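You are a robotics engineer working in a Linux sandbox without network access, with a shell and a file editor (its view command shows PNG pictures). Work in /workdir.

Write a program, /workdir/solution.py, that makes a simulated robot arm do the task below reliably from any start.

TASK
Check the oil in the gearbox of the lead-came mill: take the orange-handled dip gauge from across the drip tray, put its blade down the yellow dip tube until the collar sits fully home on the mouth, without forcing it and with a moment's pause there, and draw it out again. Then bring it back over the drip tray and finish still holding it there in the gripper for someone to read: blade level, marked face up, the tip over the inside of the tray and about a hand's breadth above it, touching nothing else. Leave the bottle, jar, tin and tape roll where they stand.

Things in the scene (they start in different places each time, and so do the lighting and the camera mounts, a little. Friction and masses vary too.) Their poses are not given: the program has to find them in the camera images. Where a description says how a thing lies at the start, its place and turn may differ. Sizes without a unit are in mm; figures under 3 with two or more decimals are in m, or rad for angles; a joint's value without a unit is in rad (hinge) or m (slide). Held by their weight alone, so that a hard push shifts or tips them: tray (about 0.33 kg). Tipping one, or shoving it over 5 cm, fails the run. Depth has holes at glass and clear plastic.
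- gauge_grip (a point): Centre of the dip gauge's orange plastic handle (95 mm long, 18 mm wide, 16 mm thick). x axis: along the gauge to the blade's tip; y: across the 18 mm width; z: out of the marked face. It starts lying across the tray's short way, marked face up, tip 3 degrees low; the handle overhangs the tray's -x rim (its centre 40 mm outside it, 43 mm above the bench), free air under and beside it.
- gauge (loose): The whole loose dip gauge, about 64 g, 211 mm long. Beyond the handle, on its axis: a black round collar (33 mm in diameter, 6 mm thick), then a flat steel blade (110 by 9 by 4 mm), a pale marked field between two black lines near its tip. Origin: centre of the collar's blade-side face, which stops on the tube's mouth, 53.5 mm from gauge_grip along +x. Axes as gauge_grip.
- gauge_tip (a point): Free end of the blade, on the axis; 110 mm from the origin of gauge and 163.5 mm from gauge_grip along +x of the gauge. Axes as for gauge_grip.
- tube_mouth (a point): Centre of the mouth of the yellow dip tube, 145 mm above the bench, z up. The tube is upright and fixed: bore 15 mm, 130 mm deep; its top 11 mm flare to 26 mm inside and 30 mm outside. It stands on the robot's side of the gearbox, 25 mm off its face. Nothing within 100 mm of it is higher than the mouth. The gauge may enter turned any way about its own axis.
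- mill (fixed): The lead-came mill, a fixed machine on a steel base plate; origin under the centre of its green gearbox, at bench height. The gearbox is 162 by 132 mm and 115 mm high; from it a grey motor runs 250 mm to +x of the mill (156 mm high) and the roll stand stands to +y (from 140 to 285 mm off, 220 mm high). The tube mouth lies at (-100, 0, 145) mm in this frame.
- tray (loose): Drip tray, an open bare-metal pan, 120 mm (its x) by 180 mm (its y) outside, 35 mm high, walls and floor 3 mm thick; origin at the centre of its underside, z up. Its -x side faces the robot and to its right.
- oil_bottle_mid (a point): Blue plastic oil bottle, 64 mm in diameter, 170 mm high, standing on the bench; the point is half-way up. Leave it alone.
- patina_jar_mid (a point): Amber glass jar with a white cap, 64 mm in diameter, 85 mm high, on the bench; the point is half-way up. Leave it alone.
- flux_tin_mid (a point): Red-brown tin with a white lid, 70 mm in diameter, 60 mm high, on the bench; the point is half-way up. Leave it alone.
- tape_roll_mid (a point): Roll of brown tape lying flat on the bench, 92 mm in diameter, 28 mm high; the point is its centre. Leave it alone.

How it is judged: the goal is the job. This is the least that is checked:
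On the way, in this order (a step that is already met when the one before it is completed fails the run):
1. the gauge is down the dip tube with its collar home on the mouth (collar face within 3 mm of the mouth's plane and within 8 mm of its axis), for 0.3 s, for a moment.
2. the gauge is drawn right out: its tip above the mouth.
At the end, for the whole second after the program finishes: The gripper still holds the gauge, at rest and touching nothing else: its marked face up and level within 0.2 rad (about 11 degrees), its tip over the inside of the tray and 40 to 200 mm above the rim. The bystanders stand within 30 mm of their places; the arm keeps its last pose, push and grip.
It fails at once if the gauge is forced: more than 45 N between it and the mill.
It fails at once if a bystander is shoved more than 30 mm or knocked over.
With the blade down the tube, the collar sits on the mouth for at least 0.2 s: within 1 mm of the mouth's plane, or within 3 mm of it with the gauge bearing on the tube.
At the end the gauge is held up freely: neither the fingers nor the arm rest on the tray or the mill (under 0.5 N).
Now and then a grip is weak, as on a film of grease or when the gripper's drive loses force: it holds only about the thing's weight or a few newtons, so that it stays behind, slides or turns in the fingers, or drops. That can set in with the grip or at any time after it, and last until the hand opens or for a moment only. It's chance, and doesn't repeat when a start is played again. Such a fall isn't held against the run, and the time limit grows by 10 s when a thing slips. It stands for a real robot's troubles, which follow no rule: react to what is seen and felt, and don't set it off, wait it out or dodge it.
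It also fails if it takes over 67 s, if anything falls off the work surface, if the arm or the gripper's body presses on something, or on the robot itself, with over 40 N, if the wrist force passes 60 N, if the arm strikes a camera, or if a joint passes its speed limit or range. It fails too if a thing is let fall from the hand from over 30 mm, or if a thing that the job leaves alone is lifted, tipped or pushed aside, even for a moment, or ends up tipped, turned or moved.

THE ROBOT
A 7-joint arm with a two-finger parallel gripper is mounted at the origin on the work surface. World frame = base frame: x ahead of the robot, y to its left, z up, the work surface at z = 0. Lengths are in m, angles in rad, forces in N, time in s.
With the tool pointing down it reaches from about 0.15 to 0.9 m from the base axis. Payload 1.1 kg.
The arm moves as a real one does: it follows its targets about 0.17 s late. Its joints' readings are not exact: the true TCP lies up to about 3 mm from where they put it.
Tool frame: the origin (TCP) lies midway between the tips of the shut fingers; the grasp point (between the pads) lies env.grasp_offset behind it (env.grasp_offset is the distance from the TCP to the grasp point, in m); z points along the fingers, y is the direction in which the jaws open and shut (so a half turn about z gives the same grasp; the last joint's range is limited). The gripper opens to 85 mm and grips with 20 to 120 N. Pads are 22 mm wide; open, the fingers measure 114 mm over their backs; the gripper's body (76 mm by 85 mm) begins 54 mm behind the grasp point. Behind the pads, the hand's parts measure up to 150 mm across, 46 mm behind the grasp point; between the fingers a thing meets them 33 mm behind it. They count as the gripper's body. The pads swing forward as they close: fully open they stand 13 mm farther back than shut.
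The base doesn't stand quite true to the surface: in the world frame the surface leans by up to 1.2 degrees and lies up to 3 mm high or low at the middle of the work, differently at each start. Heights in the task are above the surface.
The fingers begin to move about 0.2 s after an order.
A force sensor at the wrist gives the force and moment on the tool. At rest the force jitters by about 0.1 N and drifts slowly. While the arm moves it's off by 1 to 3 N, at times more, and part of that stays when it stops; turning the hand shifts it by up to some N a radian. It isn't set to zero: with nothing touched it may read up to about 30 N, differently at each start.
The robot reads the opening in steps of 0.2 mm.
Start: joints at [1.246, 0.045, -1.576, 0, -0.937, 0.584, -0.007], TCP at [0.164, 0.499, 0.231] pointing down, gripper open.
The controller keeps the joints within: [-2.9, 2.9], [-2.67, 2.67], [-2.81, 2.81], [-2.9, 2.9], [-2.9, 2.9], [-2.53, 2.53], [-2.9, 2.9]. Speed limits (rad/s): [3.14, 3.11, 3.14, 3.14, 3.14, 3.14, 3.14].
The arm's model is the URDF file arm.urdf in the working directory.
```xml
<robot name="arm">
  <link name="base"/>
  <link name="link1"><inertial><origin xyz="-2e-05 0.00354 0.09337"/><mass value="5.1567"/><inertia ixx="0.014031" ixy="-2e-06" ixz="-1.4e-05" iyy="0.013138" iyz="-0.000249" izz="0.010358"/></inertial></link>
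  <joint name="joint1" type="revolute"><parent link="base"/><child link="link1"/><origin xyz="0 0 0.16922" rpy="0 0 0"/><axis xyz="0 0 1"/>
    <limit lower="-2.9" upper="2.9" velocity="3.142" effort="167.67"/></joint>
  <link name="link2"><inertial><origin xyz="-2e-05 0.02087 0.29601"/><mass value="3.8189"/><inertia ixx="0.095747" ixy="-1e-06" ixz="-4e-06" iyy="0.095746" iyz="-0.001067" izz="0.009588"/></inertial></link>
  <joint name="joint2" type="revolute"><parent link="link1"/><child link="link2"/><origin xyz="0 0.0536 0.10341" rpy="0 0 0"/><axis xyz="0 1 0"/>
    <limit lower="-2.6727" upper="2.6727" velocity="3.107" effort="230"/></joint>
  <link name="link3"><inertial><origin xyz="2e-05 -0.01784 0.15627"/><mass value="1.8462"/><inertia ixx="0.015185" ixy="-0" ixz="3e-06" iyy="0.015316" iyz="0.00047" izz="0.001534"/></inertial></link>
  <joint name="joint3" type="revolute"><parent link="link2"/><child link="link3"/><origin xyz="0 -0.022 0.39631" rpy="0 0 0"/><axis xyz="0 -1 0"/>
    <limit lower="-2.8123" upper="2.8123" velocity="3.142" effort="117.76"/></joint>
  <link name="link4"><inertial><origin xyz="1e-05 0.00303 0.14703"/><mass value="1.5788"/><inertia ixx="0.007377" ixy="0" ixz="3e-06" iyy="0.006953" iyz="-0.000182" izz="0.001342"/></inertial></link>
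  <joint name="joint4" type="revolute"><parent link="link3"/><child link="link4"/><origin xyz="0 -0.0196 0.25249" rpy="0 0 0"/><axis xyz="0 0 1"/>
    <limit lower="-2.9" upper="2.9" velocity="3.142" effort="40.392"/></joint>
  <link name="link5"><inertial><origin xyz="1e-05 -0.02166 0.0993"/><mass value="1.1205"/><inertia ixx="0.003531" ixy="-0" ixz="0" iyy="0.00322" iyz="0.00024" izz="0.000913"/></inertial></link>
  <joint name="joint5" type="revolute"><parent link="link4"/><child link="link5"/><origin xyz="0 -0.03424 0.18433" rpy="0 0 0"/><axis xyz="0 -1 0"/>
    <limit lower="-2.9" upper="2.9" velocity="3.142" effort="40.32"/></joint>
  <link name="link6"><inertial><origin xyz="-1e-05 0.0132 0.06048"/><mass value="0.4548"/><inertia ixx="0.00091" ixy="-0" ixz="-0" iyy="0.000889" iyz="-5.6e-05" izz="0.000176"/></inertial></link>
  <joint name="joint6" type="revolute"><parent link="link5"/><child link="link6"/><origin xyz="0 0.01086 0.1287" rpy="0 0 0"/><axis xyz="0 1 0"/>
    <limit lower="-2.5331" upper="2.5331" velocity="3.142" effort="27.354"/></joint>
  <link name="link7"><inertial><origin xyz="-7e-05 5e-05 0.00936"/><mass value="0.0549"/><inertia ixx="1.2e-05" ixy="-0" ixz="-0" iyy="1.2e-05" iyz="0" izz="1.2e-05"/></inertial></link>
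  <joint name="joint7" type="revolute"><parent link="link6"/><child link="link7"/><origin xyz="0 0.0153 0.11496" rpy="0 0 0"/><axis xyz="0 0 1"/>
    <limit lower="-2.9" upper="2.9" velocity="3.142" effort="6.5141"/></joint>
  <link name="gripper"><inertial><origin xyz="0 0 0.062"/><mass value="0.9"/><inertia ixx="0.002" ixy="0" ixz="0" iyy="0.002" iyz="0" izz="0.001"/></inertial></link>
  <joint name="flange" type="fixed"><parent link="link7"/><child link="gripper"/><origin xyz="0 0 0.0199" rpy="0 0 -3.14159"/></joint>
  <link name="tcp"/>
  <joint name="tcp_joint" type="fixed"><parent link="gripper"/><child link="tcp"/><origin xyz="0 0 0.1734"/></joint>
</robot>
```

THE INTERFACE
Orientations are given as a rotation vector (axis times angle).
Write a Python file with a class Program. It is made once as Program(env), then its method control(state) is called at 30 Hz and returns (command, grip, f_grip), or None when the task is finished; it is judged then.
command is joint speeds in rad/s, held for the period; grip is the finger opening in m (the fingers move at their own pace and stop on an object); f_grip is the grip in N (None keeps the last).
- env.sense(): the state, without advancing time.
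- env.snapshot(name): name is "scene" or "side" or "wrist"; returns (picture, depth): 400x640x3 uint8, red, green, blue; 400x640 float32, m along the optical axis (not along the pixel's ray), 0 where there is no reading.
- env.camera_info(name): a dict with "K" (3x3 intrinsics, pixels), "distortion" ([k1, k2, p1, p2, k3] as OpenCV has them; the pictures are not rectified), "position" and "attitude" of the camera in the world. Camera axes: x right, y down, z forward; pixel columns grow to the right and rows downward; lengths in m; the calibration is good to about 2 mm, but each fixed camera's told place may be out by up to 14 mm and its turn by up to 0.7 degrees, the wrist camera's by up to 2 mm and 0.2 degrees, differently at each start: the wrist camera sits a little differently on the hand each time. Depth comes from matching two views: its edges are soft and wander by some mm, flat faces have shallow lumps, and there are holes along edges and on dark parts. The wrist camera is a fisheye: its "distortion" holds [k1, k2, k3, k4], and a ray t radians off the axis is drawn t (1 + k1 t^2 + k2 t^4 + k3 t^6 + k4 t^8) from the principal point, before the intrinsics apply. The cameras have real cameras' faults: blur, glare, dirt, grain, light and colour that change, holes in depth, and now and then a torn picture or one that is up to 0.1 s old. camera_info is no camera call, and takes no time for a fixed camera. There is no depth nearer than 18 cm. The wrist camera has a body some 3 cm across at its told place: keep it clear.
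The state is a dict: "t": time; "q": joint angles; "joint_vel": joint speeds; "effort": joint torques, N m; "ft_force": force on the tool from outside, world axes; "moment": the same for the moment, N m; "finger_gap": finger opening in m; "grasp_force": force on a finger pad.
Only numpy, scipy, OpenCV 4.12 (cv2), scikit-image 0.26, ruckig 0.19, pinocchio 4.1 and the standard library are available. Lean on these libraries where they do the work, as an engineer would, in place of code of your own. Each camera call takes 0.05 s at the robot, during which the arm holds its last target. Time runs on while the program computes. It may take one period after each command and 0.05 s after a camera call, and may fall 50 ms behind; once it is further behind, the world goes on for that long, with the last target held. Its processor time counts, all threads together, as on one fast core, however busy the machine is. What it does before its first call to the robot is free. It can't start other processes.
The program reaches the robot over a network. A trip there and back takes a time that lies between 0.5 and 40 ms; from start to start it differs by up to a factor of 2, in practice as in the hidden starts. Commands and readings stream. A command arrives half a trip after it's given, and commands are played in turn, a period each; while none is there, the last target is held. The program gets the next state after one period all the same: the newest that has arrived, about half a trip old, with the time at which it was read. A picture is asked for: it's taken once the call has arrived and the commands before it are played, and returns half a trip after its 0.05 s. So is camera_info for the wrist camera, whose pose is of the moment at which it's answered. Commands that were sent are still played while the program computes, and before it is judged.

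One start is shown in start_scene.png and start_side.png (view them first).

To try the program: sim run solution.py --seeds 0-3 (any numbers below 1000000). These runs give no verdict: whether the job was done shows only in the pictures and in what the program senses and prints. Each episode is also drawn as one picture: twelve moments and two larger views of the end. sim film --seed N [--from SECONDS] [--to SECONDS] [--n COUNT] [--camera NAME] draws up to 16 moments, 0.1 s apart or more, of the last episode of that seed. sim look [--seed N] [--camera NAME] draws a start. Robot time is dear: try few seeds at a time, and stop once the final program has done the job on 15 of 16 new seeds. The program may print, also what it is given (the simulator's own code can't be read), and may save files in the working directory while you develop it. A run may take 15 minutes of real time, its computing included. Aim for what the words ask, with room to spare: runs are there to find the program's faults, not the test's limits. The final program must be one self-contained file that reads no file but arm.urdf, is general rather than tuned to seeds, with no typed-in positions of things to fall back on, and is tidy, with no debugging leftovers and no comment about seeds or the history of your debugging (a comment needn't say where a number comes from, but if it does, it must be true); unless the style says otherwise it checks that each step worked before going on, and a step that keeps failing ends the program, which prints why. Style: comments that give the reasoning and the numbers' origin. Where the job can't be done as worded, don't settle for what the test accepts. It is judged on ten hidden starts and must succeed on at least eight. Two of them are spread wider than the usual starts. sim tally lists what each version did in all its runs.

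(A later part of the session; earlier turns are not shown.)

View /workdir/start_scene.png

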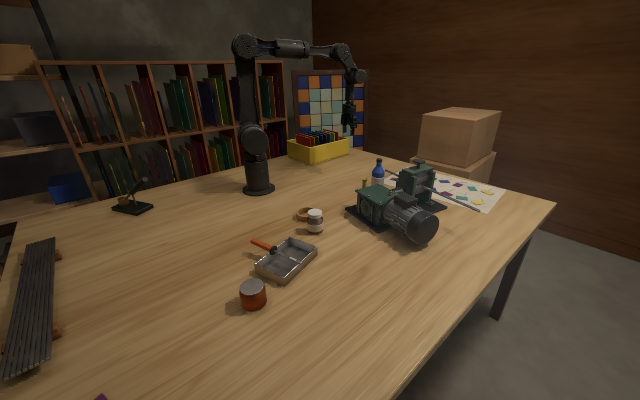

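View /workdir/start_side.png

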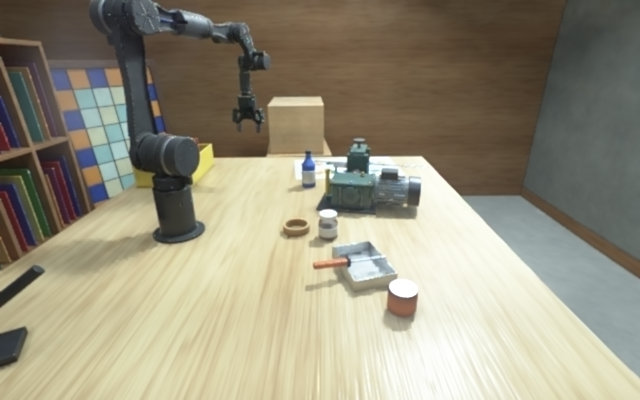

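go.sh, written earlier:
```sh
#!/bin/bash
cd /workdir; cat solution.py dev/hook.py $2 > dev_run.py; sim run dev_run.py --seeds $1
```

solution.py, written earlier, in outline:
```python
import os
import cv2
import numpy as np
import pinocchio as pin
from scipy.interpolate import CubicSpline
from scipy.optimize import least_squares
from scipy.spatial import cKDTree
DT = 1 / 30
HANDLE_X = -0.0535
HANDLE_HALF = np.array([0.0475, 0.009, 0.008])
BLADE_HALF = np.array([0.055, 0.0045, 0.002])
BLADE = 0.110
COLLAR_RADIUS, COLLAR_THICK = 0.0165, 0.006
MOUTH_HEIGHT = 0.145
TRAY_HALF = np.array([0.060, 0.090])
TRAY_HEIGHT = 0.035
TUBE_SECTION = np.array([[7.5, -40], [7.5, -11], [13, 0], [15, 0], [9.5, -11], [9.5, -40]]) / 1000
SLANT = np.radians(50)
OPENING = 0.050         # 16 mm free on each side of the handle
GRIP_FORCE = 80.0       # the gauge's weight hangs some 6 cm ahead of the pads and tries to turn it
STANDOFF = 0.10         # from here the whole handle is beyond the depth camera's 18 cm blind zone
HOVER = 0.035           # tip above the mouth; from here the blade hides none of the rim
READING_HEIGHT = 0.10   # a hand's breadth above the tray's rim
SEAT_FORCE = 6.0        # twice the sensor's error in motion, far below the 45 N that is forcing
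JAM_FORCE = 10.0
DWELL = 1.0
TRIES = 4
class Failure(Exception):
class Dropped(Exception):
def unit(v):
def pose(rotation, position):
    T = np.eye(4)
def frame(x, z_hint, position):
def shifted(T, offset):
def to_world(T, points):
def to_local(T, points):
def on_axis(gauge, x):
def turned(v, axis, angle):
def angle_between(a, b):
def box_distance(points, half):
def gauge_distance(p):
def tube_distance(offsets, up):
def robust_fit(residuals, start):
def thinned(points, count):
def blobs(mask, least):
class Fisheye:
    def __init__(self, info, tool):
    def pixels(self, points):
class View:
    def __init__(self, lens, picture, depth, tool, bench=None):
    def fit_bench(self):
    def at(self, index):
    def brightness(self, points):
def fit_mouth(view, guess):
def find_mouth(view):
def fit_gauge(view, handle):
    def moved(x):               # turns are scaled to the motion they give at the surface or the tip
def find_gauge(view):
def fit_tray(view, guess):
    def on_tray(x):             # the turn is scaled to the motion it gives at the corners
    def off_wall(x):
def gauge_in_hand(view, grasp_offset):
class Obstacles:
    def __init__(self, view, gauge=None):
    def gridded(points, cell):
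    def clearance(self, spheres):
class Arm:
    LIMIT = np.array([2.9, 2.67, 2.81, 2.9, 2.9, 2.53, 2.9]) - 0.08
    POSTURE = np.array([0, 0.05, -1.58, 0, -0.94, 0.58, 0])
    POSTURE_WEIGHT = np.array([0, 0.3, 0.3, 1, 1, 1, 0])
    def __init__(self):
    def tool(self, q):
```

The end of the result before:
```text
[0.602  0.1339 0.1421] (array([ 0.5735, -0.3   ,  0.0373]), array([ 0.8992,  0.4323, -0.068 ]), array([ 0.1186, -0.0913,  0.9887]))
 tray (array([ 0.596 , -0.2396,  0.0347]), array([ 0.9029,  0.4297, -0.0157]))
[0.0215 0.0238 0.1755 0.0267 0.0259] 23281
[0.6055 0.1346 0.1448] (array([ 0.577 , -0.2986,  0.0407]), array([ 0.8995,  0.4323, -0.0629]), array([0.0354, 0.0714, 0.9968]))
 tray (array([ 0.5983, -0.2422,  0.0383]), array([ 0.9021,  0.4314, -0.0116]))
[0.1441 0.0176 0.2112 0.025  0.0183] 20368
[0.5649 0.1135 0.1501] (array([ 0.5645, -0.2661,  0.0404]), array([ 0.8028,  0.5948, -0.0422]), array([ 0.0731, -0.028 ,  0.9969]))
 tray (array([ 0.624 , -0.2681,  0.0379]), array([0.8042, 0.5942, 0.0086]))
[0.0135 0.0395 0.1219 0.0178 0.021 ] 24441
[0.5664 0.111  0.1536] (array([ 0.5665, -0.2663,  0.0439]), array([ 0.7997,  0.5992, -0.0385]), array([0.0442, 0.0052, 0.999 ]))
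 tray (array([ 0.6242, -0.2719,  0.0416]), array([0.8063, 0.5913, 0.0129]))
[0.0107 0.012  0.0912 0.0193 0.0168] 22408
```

```bash
cd /workdir; time dev/go.sh 0-1
```

```text
seed 0: ran (14.33 s, 0.63 s of it while the program computed)
  peaks (forces smoothed over 0.04 s; joint_speed as a share of its limit): {'wrist_N': 2.07, 'joint_speed': 0.56}
  printed:
      3.2 s  mouth [0.5645 0.1136 0.1517] tray [ 0.624 -0.268  0.035]
      5.9 s  gauge [ 0.5659 -0.2651  0.0418] [ 0.8    0.598 -0.041] -> [ 0.5661 -0.2691  0.0433] [ 0.808  0.588 -0.041] [0.   0.07 1.  ]
      9.6 s  in hand 39.2 [-31.6  -1.7  10.2] moved 87.2 gap 0.0 f 0.0
      9.6 s  hover [ 0.57  0.5  -1.07 -0.52 -1.09  0.92 -0.95]
     13.0 s  giving up: no blade
    dev/data/run_1799215878_3128.pkl
seed 1: ran (25.74 s, 0.34 s of it while the program computed)
  peaks (forces smoothed over 0.04 s; joint_speed as a share of its limit): {'wrist_N': 6.41, 'joint_speed': 0.56}
  printed:
      2.8 s  mouth [0.6031 0.1351 0.1429] tray [ 0.597 -0.239  0.031]
      5.2 s  gauge [ 0.5759 -0.2987  0.0384] [ 0.901  0.429 -0.066] -> [ 0.5744 -0.3006  0.0412] [ 0.899  0.434 -0.064] [0.07 0.   1.  ]
      8.7 s  in hand 50.0 [39.1 -0.5 15. ] moved 1.8 gap 16.7 f 78.2
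      8.7 s  hover [ 0.39  0.93 -0.43 -0.45 -1.05  1.55 -0.6 ]
     11.5 s  in hand 50.2 [38.7 -0.6 14.6] moved 0.7 gap 16.7 f 78.1
     11.5 s  mouth moved [-1.3 -2.1 -1.2]
     12.2 s  in hand 50.2 [38.7 -0.5 14.6] moved 0.0 gap 16.7 f 78.1
     12.2 s  mouth moved [ 0.1 -0.1 -0. ]
     21.6 s  in hand 50.0 [39.5 -0.5 14.9] moved 0.8 gap 16.7 f 78.5
     24.4 s  in hand 49.9 [39.2 -0.6 14.8] moved 0.4 gap 16.7 f 78.2
     24.4 s  tray [ 0.597 -0.239  0.031] [[ 0.8994883  -0.43659741  0.01742093  0.59679651]
     [ 0.43672632  0.8995844  -0.00424742 -0.23896285]
     [-0.01381718  0.01142868  0.99983922  0.03121141]
     [ 0.          0.          0.          1.        ]]
    dev/data/run_1799215878_3129.pkl
seed 0 drawn, picture: /workdir/pics/film_4_0.png
seed 1 drawn, picture: /workdir/pics/film_4_1.png
2 run

real	0m48.762s
user	0m0.051s
sys	0m0.009s
```

View /workdir/pics/film_4_1.png

```bash
cd /workdir; cat > dev/show.py <<'E'
import sys,pickle,cv2,numpy as np
R=pickle.load(open(sys.argv[1],'rb')); idx=[int(a) for a in sys.argv[2:]] or range(len(R['shots']))
T=[]
for i in idx:
    s=R['shots'][i]; im=s['im'][...,::-1].copy(); cv2.putText(im,f"{i} t={s['t']:.1f}",(5,20),0,.6,(0,255,0),2); T.append(im)
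while len(T)%3: T.append(T[0]*0)
cv2.imwrite('m.png',np.vstack([np.hstack(T[i:i+3]) for i in range(0,len(T),3)]))
E
cat > dev/log.py <<'E'
import sys,pickle,numpy as np; sys.path.insert(0,'.')
from solution import Arm
np.set_printoptions(suppress=True,precision=2,linewidth=170)
R=pickle.load(open(sys.argv[1],'rb')); a=Arm(); z=None
for st,q,g in [l for l in R['log'] if float(sys.argv[2])<=l[0]['t']<=float(sys.argv[3])][::int(sys.argv[4])]:
    if z is None: z=st['ft_force']; zm=st['moment']
    print(f"{st['t']:.2f}",a.tool(q)[:3,3]*1000,a.tool(st['q'])[:3,3]*1000,st['ft_force']-z,st['moment']-zm,f"{g:.3f} {st['finger_gap']*1000:.1f} {st['grasp_force']:.1f}")
E
python dev/log.py dev/data/run_1799215878_3128.pkl 7 9.7 2; python dev/log.py dev/data/run_1799215878_3129.pkl 12.2 21 4
python dev/show.py dev/data/run_1799215878_3128.pkl 0 1 2; cp m.png m2.png; python dev/show.py dev/data/run_1799215878_3129.pkl
```

View /workdir/m.png

View /workdir/m2.png

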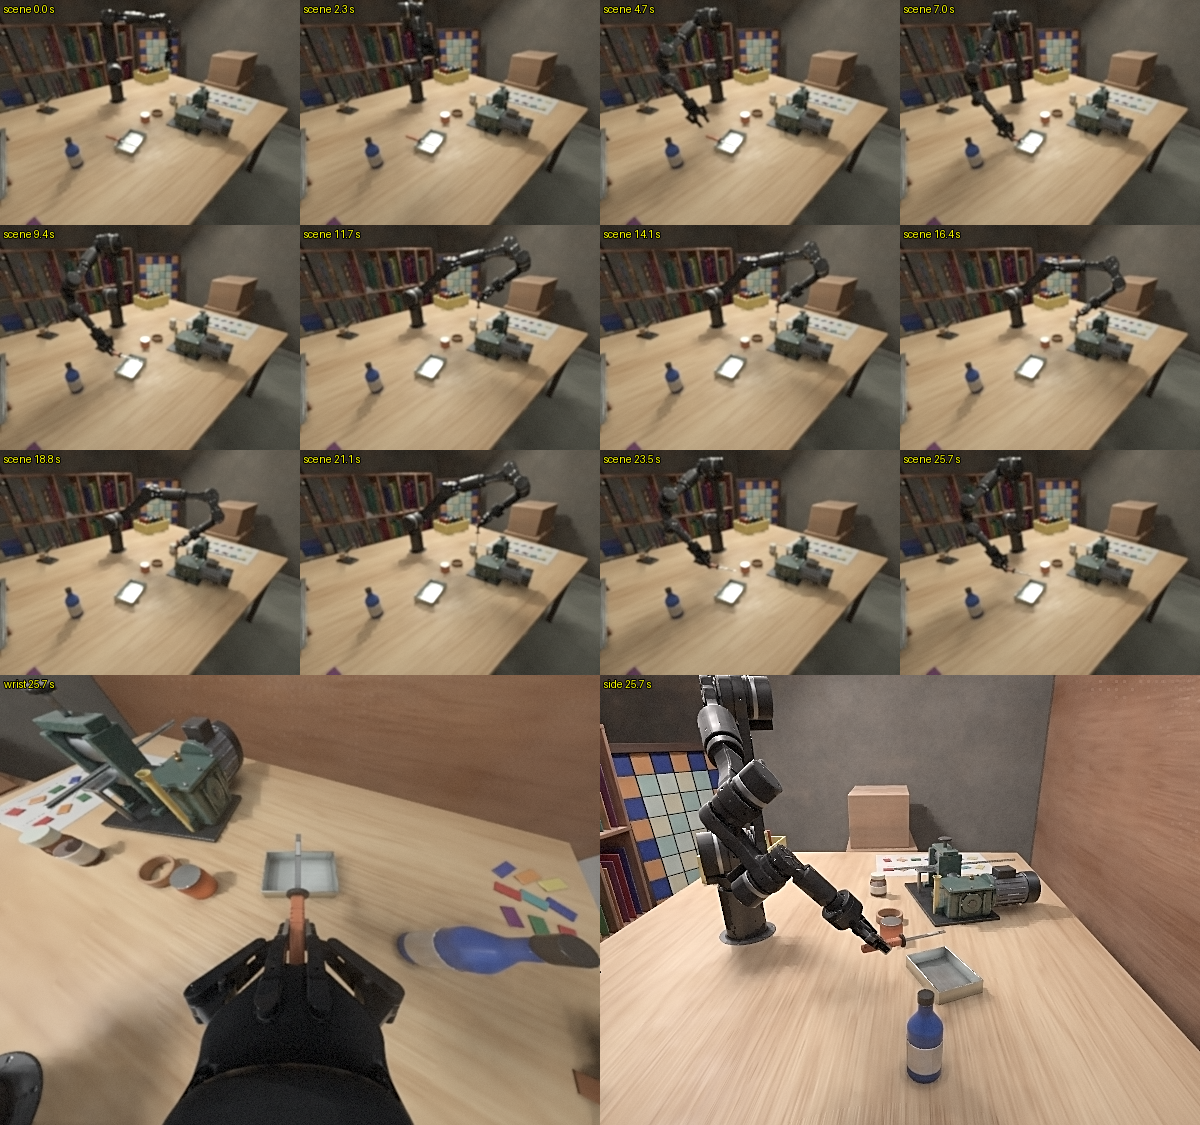

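```text
7.00 [ 531.99 -293.62   30.7 ] [ 531.63 -294.18   32.02] [0. 0. 0.] [0. 0. 0.] 0.050 50.1 0.0
7.07 [ 531.99 -293.62   30.7 ] [ 532.04 -294.42   31.81] [-0.08 -0.27  0.11] [0.   0.   0.01] 0.000 50.1 0.0
7.13 [ 531.99 -293.62   30.7 ] [ 532.25 -294.65   31.86] [-0.19 -0.11  0.19] [ 0.01 -0.    0.01] 0.000 50.1 0.0
7.20 [ 531.99 -293.62   30.7 ] [ 532.28 -294.71   31.84] [-0.04 -0.03  0.1 ] [ 0.02 -0.01 -0.  ] 0.000 50.1 0.0
7.27 [ 531.99 -293.62   30.7 ] [ 532.35 -294.7    31.86] [-0.18 -0.05  0.08] [ 0.02 -0.01  0.01] 0.000 50.1 0.0
7.33 [ 531.99 -293.62   30.7 ] [ 532.38 -294.67   31.83] [ 0.07 -0.13  0.05] [ 0.01 -0.    0.01] 0.000 42.8 0.0
7.40 [ 531.99 -293.62   30.7 ] [ 532.41 -294.56   31.71] [ 0.08 -0.16  0.21] [ 0.01 -0.01  0.01] 0.000 33.0 0.0
7.47 [ 531.99 -293.62   30.7 ] [ 532.39 -294.45   31.54] [ 0.07 -0.27  0.02] [-0.   -0.01  0.01] 0.000 22.9 0.0
7.53 [ 531.99 -293.62   30.7 ] [ 532.51 -294.42   31.56] [-0.38 -0.39  2.69] [ 0.17 -0.2  -0.  ] 0.000 16.7 78.1
7.60 [ 531.99 -293.62   30.7 ] [ 532.58 -294.35   31.57] [-0.1  -0.17  1.71] [ 0.14 -0.15  0.03] 0.000 16.7 78.1
7.67 [ 531.99 -293.62   30.7 ] [ 532.61 -294.41   31.62] [-0.05 -0.06  1.55] [ 0.14 -0.13  0.03] 0.000 16.7 78.1
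7.73 [ 531.99 -293.62   30.7 ] [ 532.59 -294.32   31.56] [ 0.27 -0.5   1.57] [ 0.06 -0.18 -0.06] 0.000 16.7 78.1
7.80 [ 531.99 -293.62   30.7 ] [ 532.55 -294.15   31.47] [ 0.52 -0.07  0.34] [-0.01 -0.05 -0.03] 0.000 17.8 10.1
7.87 [ 531.99 -293.62   30.7 ] [ 532.49 -294.07   31.42] [ 0.39 -0.28  0.37] [-0.01 -0.04 -0.03] 0.000 18.0 2.1
7.93 [ 531.99 -293.62   30.7 ] [ 532.48 -294.03   31.4 ] [ 0.47 -0.23  0.26] [-0.01 -0.04 -0.03] 0.000 18.0 1.7
8.00 [ 531.99 -293.62   30.7 ] [ 532.47 -293.98   31.38] [ 0.38 -0.24  0.3 ] [-0.02 -0.04 -0.03] 0.000 18.0 1.7
8.07 [ 531.99 -293.62   30.74] [ 532.48 -294.01   31.33] [ 0.31 -0.26  0.36] [-0.01 -0.04 -0.03] 0.000 18.0 1.7
8.13 [ 531.99 -293.64   31.78] [ 532.43 -293.96   31.22] [ 0.4  -0.28  0.06] [-0.01 -0.03 -0.04] 0.000 18.0 1.7
8.20 [ 531.99 -293.7    35.02] [ 532.42 -293.95   31.18] [ 0.36 -0.28  0.24] [-0.01 -0.03 -0.02] 0.000 18.0 1.7
8.27 [ 532.   -293.81   40.83] [ 532.41 -293.91   31.15] [ 0.3  -0.11  0.25] [-0.01 -0.03 -0.01] 0.000 18.0 1.7
8.33 [ 532.   -293.96   48.84] [ 532.43 -293.93   31.25] [-0.02 -0.31 -0.38] [0.02 0.05 0.04] 0.000 18.0 1.7
8.40 [ 532.01 -294.13   58.25] [ 532.65 -294.11   33.39] [ 0.36 -0.78 -0.31] [-0.06  0.   -0.04] 0.000 18.0 1.5
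8.47 [ 532.01 -294.31   67.94] [ 531.69 -292.68   38.47] [-0.39 -0.37 -0.83] [-0.04  0.02 -0.01] 0.000 18.0 1.2
8.53 [ 532.02 -294.47   76.78] [ 531.08 -291.92   46.49] [-0.03  0.63 -1.01] [-0.02  0.03  0.01] 0.000 18.0 0.9
8.60 [ 532.02 -294.6    83.77] [ 531.55 -292.6    56.62] [ 0.27 -0.68 -0.61] [0.01 0.03 0.01] 0.000 17.5 1.3
8.67 [ 532.03 -294.68   88.3 ] [ 532.39 -293.69   67.13] [ 0.16 -0.93 -0.45] [ 0.01 -0.    0.01] 0.000 7.5 0.0
8.73 [ 532.03 -294.72   90.34] [ 532.95 -294.51   76.41] [ 0.89 -0.1   0.96] [ 0.01 -0.02  0.  ] 0.000 0.2 0.0
8.80 [ 532.03 -294.72   90.69] [ 533.23 -294.85   83.44] [ 0.47 -0.09  0.32] [ 0.02 -0.02  0.  ] 0.000 0.0 0.0
8.87 [ 532.03 -294.72   90.69] [ 533.27 -294.96   87.89] [-0.18 -0.21  0.12] [ 0.   -0.01  0.01] 0.000 0.0 0.0
8.93 [ 532.03 -294.72   90.69] [ 533.12 -294.85   89.99] [-0.43 -0.28  0.43] [ 0.01 -0.01  0.  ] 0.000 0.0 0.0
9.00 [ 532.03 -294.72   90.69] [ 532.88 -294.54   90.57] [-0.05 -0.5   0.33] [-0.   -0.    0.01] 0.000 0.0 0.0
9.07 [ 532.03 -294.72   90.69] [ 532.68 -294.27   90.59] [-0.2  -0.52 -0.03] [-0.    0.02  0.01] 0.000 0.0 0.0
9.13 [ 532.03 -294.72   90.69] [ 532.56 -294.17   90.61] [-0.09 -0.38  0.08] [-0.    0.    0.01] 0.000 0.0 0.0
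9.20 [ 532.03 -294.72   90.69] [ 532.52 -294.25   90.68] [ 0.   -0.46 -0.03] [ 0.01 -0.    0.01] 0.000 0.0 0.0
9.32 [ 532.03 -294.72   90.69] [ 532.38 -294.64   90.77] [ 0.06 -0.25  0.16] [-0.   -0.    0.01] 0.000 0.0 0.0
9.39 [ 532.03 -294.72   90.69] [ 532.34 -294.8    90.83] [-0.06 -0.21  0.1 ] [ 0.   -0.    0.02] 0.000 0.0 0.0
9.53 [ 532.03 -294.72   90.69] [ 532.33 -295.04   91.16] [ 0.18 -0.3  -0.05] [-0.01 -0.01  0.  ] 0.000 0.0 0.0
9.65 [ 532.03 -294.73   90.72] [ 532.35 -295.14   91.31] [ 0.06 -0.49  0.14] [-0.   -0.    0.01] 0.000 0.0 0.0
12.25 [594.75 123.16 325.1 ] [594.94 123.81 324.07] [0. 0. 0.] [0. 0. 0.] 0.000 16.7 78.1
12.38 [594.84 122.5  326.52] [594.83 123.91 324.73] [-0.13 -0.07 -0.14] [ 0.    0.01 -0.02] 0.000 16.7 78.1
12.52 [594.86 122.41 326.7 ] [594.87 123.24 326.11] [-0.46  0.26  0.72] [-0.    0.01 -0.  ] 0.000 16.7 78.1
12.65 [594.86 122.41 326.7 ] [594.91 122.65 326.98] [-0.26  0.33  0.4 ] [0.   0.01 0.  ] 0.000 16.7 78.1
12.78 [594.86 122.41 326.7 ] [594.94 122.49 327.12] [-0.42  0.32  0.19] [-0.    0.02 -0.01] 0.000 16.7 78.1
12.92 [594.86 122.41 326.7 ] [594.91 122.46 327.14] [-0.42  0.29  0.29] [ 0.01  0.   -0.  ] 0.000 16.7 78.1
13.05 [594.84 122.41 326.04] [594.93 122.48 327.11] [-0.41  0.25  0.23] [ 0.    0.02 -0.01] 0.000 16.7 78.1
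13.18 [594.77 122.43 322.04] [595.12 122.41 326.94] [-0.31  0.41  0.36] [ 0.    0.02 -0.  ] 0.000 16.7 78.1
13.32 [594.66 122.46 315.48] [595.15 122.4  324.44] [0.1  0.59 0.27] [-0.    0.02 -0.01] 0.000 16.7 78.1
13.45 [594.54 122.49 308.84] [594.93 122.45 319.07] [-0.38 -0.32  0.35] [ 0.01  0.01 -0.  ] 0.000 16.7 78.1
13.58 [594.45 122.51 303.32] [594.69 122.46 312.96] [-0.77 -0.11 -0.02] [ 0.    0.02 -0.  ] 0.000 16.7 78.1
13.72 [594.38 122.53 299.17] [594.58 122.47 307.54] [-0.51  0.02 -0.28] [ 0.01  0.01 -0.  ] 0.000 16.7 78.1
13.85 [594.32 122.54 296.04] [594.49 122.46 303.29] [-0.07  0.33 -0.51] [0.01 0.02 0.01] 0.000 16.7 78.1
13.98 [594.28 122.55 293.69] [594.44 122.54 299.84] [-0.26  0.29  0.44] [-0.01  0.03 -0.01] 0.000 16.7 78.1
14.12 [594.25 122.56 291.69] [594.44 122.58 296.24] [-0.03  0.02 -0.08] [-0.    0.01  0.  ] 0.000 16.7 78.1
14.25 [594.21 122.57 289.69] [594.44 122.58 293.45] [-0.19 -0.06  0.56] [0.   0.02 0.  ] 0.000 16.7 78.1
14.38 [594.18 122.58 287.69] [594.41 122.61 291.23] [-0.48 -0.01  0.21] [-0.    0.02 -0.  ] 0.000 16.7 78.1
14.52 [594.14 122.59 285.69] [594.39 122.61 289.16] [-0.49  0.33 -0.01] [-0.01  0.01 -0.01] 0.000 16.7 78.1
14.65 [594.11 122.59 283.69] [594.34 122.62 287.1 ] [-0.18 -0.02  0.18] [0.   0.02 0.01] 0.000 16.7 78.1
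14.78 [594.07 122.6  281.69] [594.32 122.62 285.11] [-0.09 -0.12  0.07] [ 0.    0.01 -0.01] 0.000 16.7 78.1
14.92 [594.04 122.61 279.69] [594.27 122.66 283.1 ] [-0.37  0.35  0.09] [ 0.    0.02 -0.  ] 0.000 16.7 78.1
15.05 [594.   122.62 277.63] [594.25 122.65 281.05] [-0.34  0.19  0.09] [0.   0.01 0.  ] 0.000 16.7 78.1
15.18 [593.95 122.63 274.91] [594.22 122.65 279.06] [-0.25 -0.08 -0.13] [ 0.    0.01 -0.  ] 0.000 16.7 78.1
15.32 [593.89 122.65 271.17] [594.19 122.67 276.58] [-0.15  0.34 -0.34] [-0.    0.01 -0.  ] 0.000 16.7 78.1
15.45 [593.8  122.67 266.01] [594.16 122.68 273.24] [-0.32 -0.09  0.27] [-0.01  0.02 -0.01] 0.000 16.7 78.1
15.58 [593.67 122.7  258.92] [594.08 122.71 268.65] [-0.54 -0.24 -0.17] [-0.01  0.01 -0.01] 0.000 16.7 78.1
15.72 [593.53 122.73 250.92] [594.   122.74 262.36] [-0.28  0.29 -0.17] [-0.01  0.02 -0.  ] 0.000 16.7 78.1
15.85 [593.4  122.77 242.92] [593.82 122.77 254.69] [-0.43  0.04  0.27] [-0.    0.01 -0.  ] 0.000 16.7 78.1
15.98 [593.26 122.8  234.92] [593.64 122.81 246.79] [-0.25 -0.18  0.13] [-0.    0.02  0.  ] 0.000 16.7 78.1
16.12 [593.12 122.84 226.92] [593.38 122.81 238.88] [-0.47 -0.33 -0.37] [-0.    0.01  0.  ] 0.000 16.7 78.1
16.25 [592.98 122.87 218.92] [593.01 122.78 231.05] [-0.37  0.37 -0.31] [-0.01  0.01  0.  ] 0.000 16.7 78.1
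16.38 [592.84 122.9  210.93] [592.53 122.78 223.21] [-0.05  0.08  0.14] [ 0.    0.01 -0.01] 0.000 16.7 78.1
16.52 [592.7  122.94 202.93] [592.66 122.88 215.08] [-0.69  0.04  0.02] [-0.01  0.02 -0.  ] 0.000 16.7 78.1
16.65 [592.57 122.97 195.57] [592.77 122.91 207.03] [-0.28 -0.02  0.17] [-0.    0.01 -0.  ] 0.000 16.7 78.1
16.78 [592.49 122.99 190.87] [592.74 123.   199.27] [-0.29  0.13 -0.23] [ 0.    0.01 -0.  ] 0.000 16.7 78.1
16.92 [592.45 123.   188.38] [592.67 123.04 193.52] [ 0.11 -0.06  0.1 ] [ 0.    0.01 -0.  ] 0.000 16.7 78.1
17.05 [592.43 123.   187.57] [592.68 123.03 190.06] [-0.16  0.07  0.01] [ 0.   -0.   -0.01] 0.000 16.7 78.1
17.18 [592.42 123.01 186.74] [592.73 123.06 188.7 ] [-0.26  0.36  0.06] [ 0.    0.01 -0.  ] 0.000 16.7 78.1
17.32 [592.4  123.01 185.91] [592.78 123.09 187.84] [-0.12  0.04 -0.05] [ 0.01  0.02 -0.01] 0.000 16.7 78.1
17.45 [592.39 123.01 185.06] [592.75 123.1  186.89] [-0.21  0.23  0.24] [-0.01  0.01 -0.  ] 0.000 16.7 78.1
17.58 [592.38 123.02 184.36] [592.71 123.11 185.97] [-0.09  0.16 -0.  ] [0.01 0.01 0.  ] 0.000 16.7 78.1
17.72 [592.36 123.02 183.7 ] [592.7  123.09 185.2 ] [-0.11  0.38 -0.11] [0.   0.02 0.  ] 0.000 16.7 78.1
17.85 [592.35 123.02 183.03] [592.68 123.09 184.52] [-0.01  0.34  0.19] [ 0.01  0.02 -0.01] 0.000 16.7 78.1
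17.98 [592.34 123.02 182.36] [592.69 123.12 183.86] [-0.33  0.22 -0.01] [ 0.    0.02 -0.01] 0.000 16.7 78.1
18.12 [592.33 123.03 181.75] [592.62 123.1  183.29] [0.39 0.28 2.67] [-0.18  0.23  0.01] 0.000 16.7 78.3
18.25 [592.32 123.03 181.33] [592.6  123.08 183.29] [0.54 0.35 3.75] [-0.24  0.32  0.01] 0.000 16.7 78.4
18.38 [592.32 123.03 181.29] [592.51 123.04 183.26] [0.89 0.65 6.72] [-0.48  0.58  0.06] 0.000 16.7 78.7
18.52 [592.32 123.03 181.42] [592.47 123.05 183.24] [1.16 0.62 7.21] [-0.49  0.6   0.05] 0.000 16.7 78.8
18.65 [592.33 123.03 181.54] [592.5  123.01 183.3 ] [0.96 0.62 7.13] [-0.5   0.62  0.04] 0.000 16.7 78.8
18.78 [592.33 123.03 181.67] [592.51 123.01 183.27] [0.88 0.54 7.11] [-0.5   0.62  0.03] 0.000 16.7 78.8
18.92 [592.33 123.03 181.79] [592.5  123.03 183.27] [0.92 0.46 7.12] [-0.5   0.62  0.04] 0.000 16.7 78.8
19.05 [592.33 123.03 181.9 ] [592.49 123.07 183.26] [1.02 0.69 7.08] [-0.5   0.61  0.04] 0.000 16.7 78.8
19.18 [592.33 123.03 182.02] [592.47 123.06 183.25] [0.88 0.45 7.13] [-0.5   0.63  0.04] 0.000 16.7 78.8
19.37 [592.34 123.03 182.15] [592.51 123.04 183.27] [0.93 0.41 7.1 ] [-0.5   0.62  0.04] 0.000 16.7 78.8
19.50 [592.36 123.02 183.67] [592.5  123.03 183.26] [0.88 0.58 7.21] [-0.5   0.61  0.04] 0.000 16.7 78.8
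19.63 [592.45 123.   188.59] [592.49 123.05 183.29] [0.94 0.51 7.02] [-0.5   0.61  0.04] 0.000 16.7 78.8
19.77 [592.61 122.96 197.79] [592.36 123.   183.27] [ 0.35 -0.33  2.42] [-0.24  0.22  0.05] 0.000 16.7 78.7
19.90 [592.84 122.9  211.22] [592.04 123.44 187.52] [-0.45  0.45 -0.85] [ 0.04 -0.01 -0.02] 0.000 16.7 78.4
20.03 [593.14 122.83 228.1 ] [593.01 122.56 201.93] [-0.76  0.04 -0.35] [-0. -0.  0.] 0.000 16.7 78.5
20.17 [593.47 122.75 247.17] [593.81 121.8  220.13] [-0.27  0.23  0.36] [-0.01  0.01  0.  ] 0.000 16.7 78.5
20.30 [593.81 122.67 266.86] [594.11 121.87 239.34] [-0.42 -0.02 -0.61] [-0.02  0.02  0.  ] 0.000 16.7 78.5
20.43 [594.14 122.59 285.52] [594.29 122.34 259.07] [ 0.4   0.76 -0.92] [-0.  0.  0.] 0.000 16.7 78.5
20.57 [594.42 122.52 301.64] [594.15 122.5  278.34] [-0.33 -0.33 -0.06] [-0.    0.01  0.  ] 0.000 16.7 78.4
20.70 [594.63 122.47 314.06] [593.61 122.45 295.71] [0.29 0.18 0.64] [-0.02  0.03 -0.  ] 0.000 16.7 78.4
20.83 [594.78 122.43 322.16] [594.33 122.42 309.35] [-0.29 -0.37  0.41] [-0.01  0.02 -0.01] 0.000 16.7 78.4
20.97 [594.84 122.41 326.11] [594.68 122.47 318.99] [-0.21 -0.08  0.11] [-0.01  0.02 -0.  ] 0.000 16.7 78.4
```

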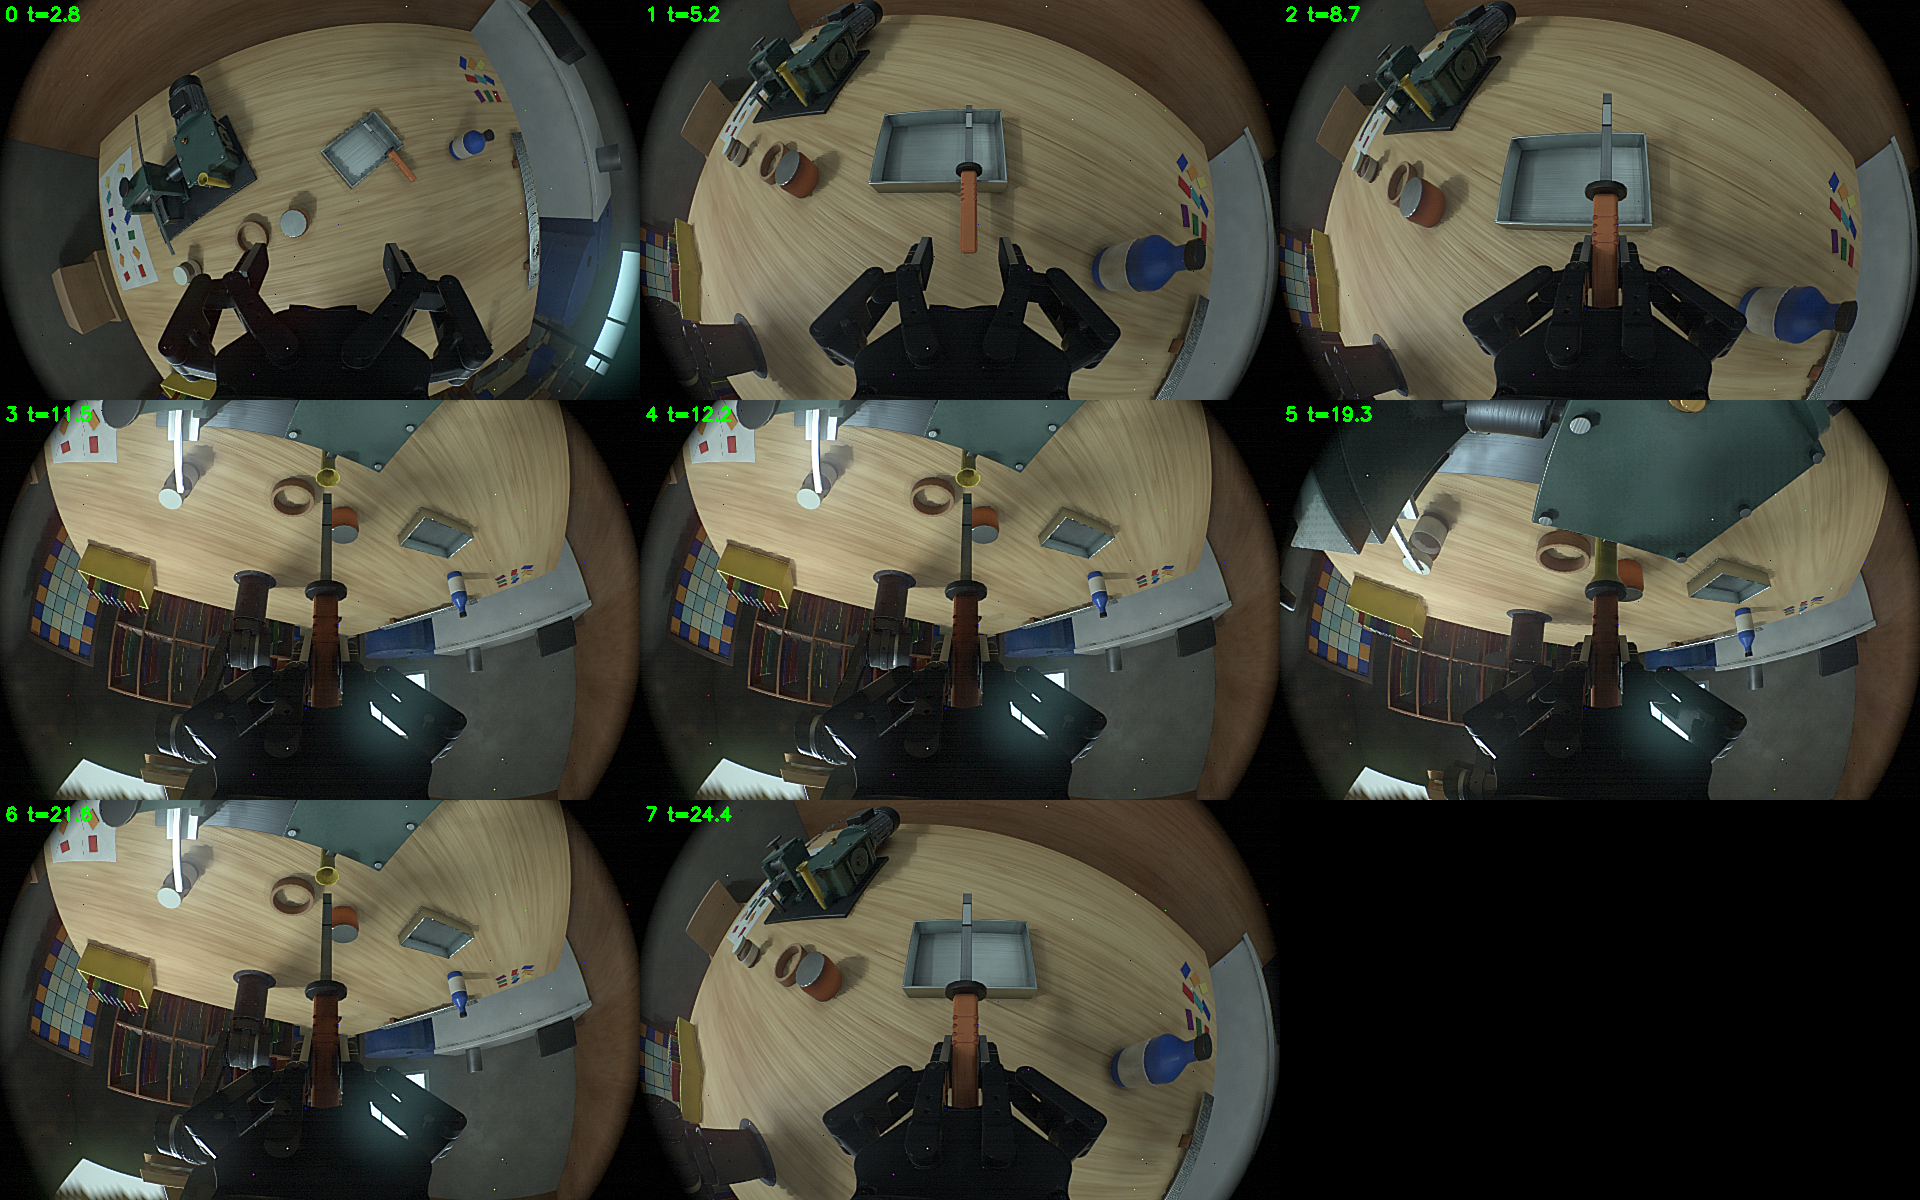

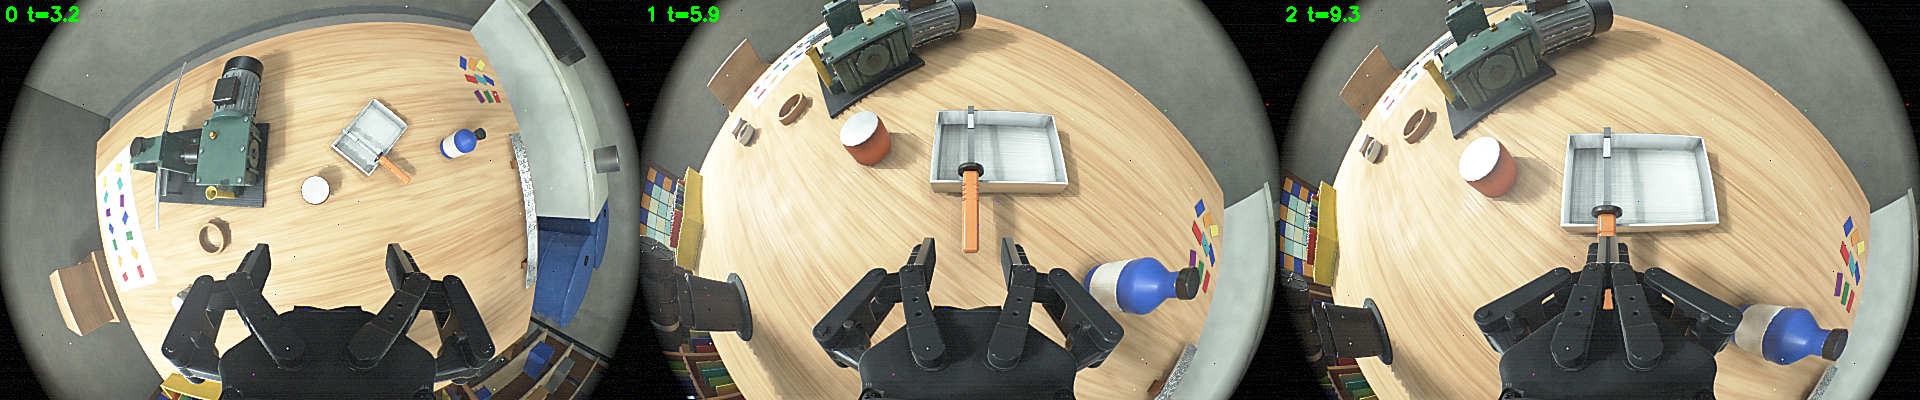

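```bash
cd /workdir; cat > dev/lib.py <<'E'
import sys; sys.path.insert(0,'.')
from solution import *
import pickle,glob,time
np.set_printoptions(suppress=True,precision=4,linewidth=200)
def load(f):
    R=pickle.load(open(f,'rb')); L=Fisheye(dict(K=R['K'],distortion=R['k'],attitude=pin.log3(R['mount'][:3,:3]),position=R['mount'][:3,3]),np.eye(4))
    return R,[View(L,s['im'],s['d'],s['tool'],s['bench']) for s in R['shots']]
E
cat > dev/t1.py <<'E'
from lib import *
rows=[]
for f,idx in (('dev/data/run_1799215878_3129.pkl',(1,2,3,7)),('dev/data/run_1799215878_3128.pkl',(1,))):
  R,V=load(f)
  for i in idx:
    v=V[i]; g=find_gauge(v) if i==1 else v.tool@gauge_in_hand(v,.0187)
    x,y=np.meshgrid(np.arange(-.04,.125,.0002),np.arange(-.015,.015,.0002))
    P=to_world(g,np.c_[x.ravel(),y.ravel(),np.where(x.ravel()<-.003,.008,.002)]); uv=v.lens.pixels(to_local(v.camera,P)).astype('f4').reshape(*x.shape,2)
    im=cv2.remap(v.picture,uv[...,0],uv[...,1],1)[...,::-1].copy(); im=(im*(230/np.percentile(im,99))).clip(0,255).astype('u1')
    d=cv2.remap(np.where(v.valid,gauge_distance(to_local(g,v.points.reshape(-1,3))).reshape(400,640),1).astype('f4'),uv[...,0],uv[...,1],0)
    d=cv2.applyColorMap(np.clip((d+.004)/.008*255,0,255).astype('u1'),cv2.COLORMAP_TURBO)
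    for a in (im,d):
        for k in (-6,70,80,90,100,110): a[:25,(k+40)*5]=(0,255,0)
    rows.append(np.hstack([im,d]))
cv2.imwrite('m.png',np.vstack(rows))
E
PYTHONPATH=dev python dev/t1.py
```

View /workdir/m.png

```text
Traceback (most recent call last):
  File "/workdir/dev/t1.py", line 1, in <module>
    from lib import *
  File "/workdir/dev/lib.py", line 2, in <module>
    from solution import *
  File "/workdir/solution.py", line 14, in <module>
    import cv2
ModuleNotFoundError: No module named 'cv2'
```

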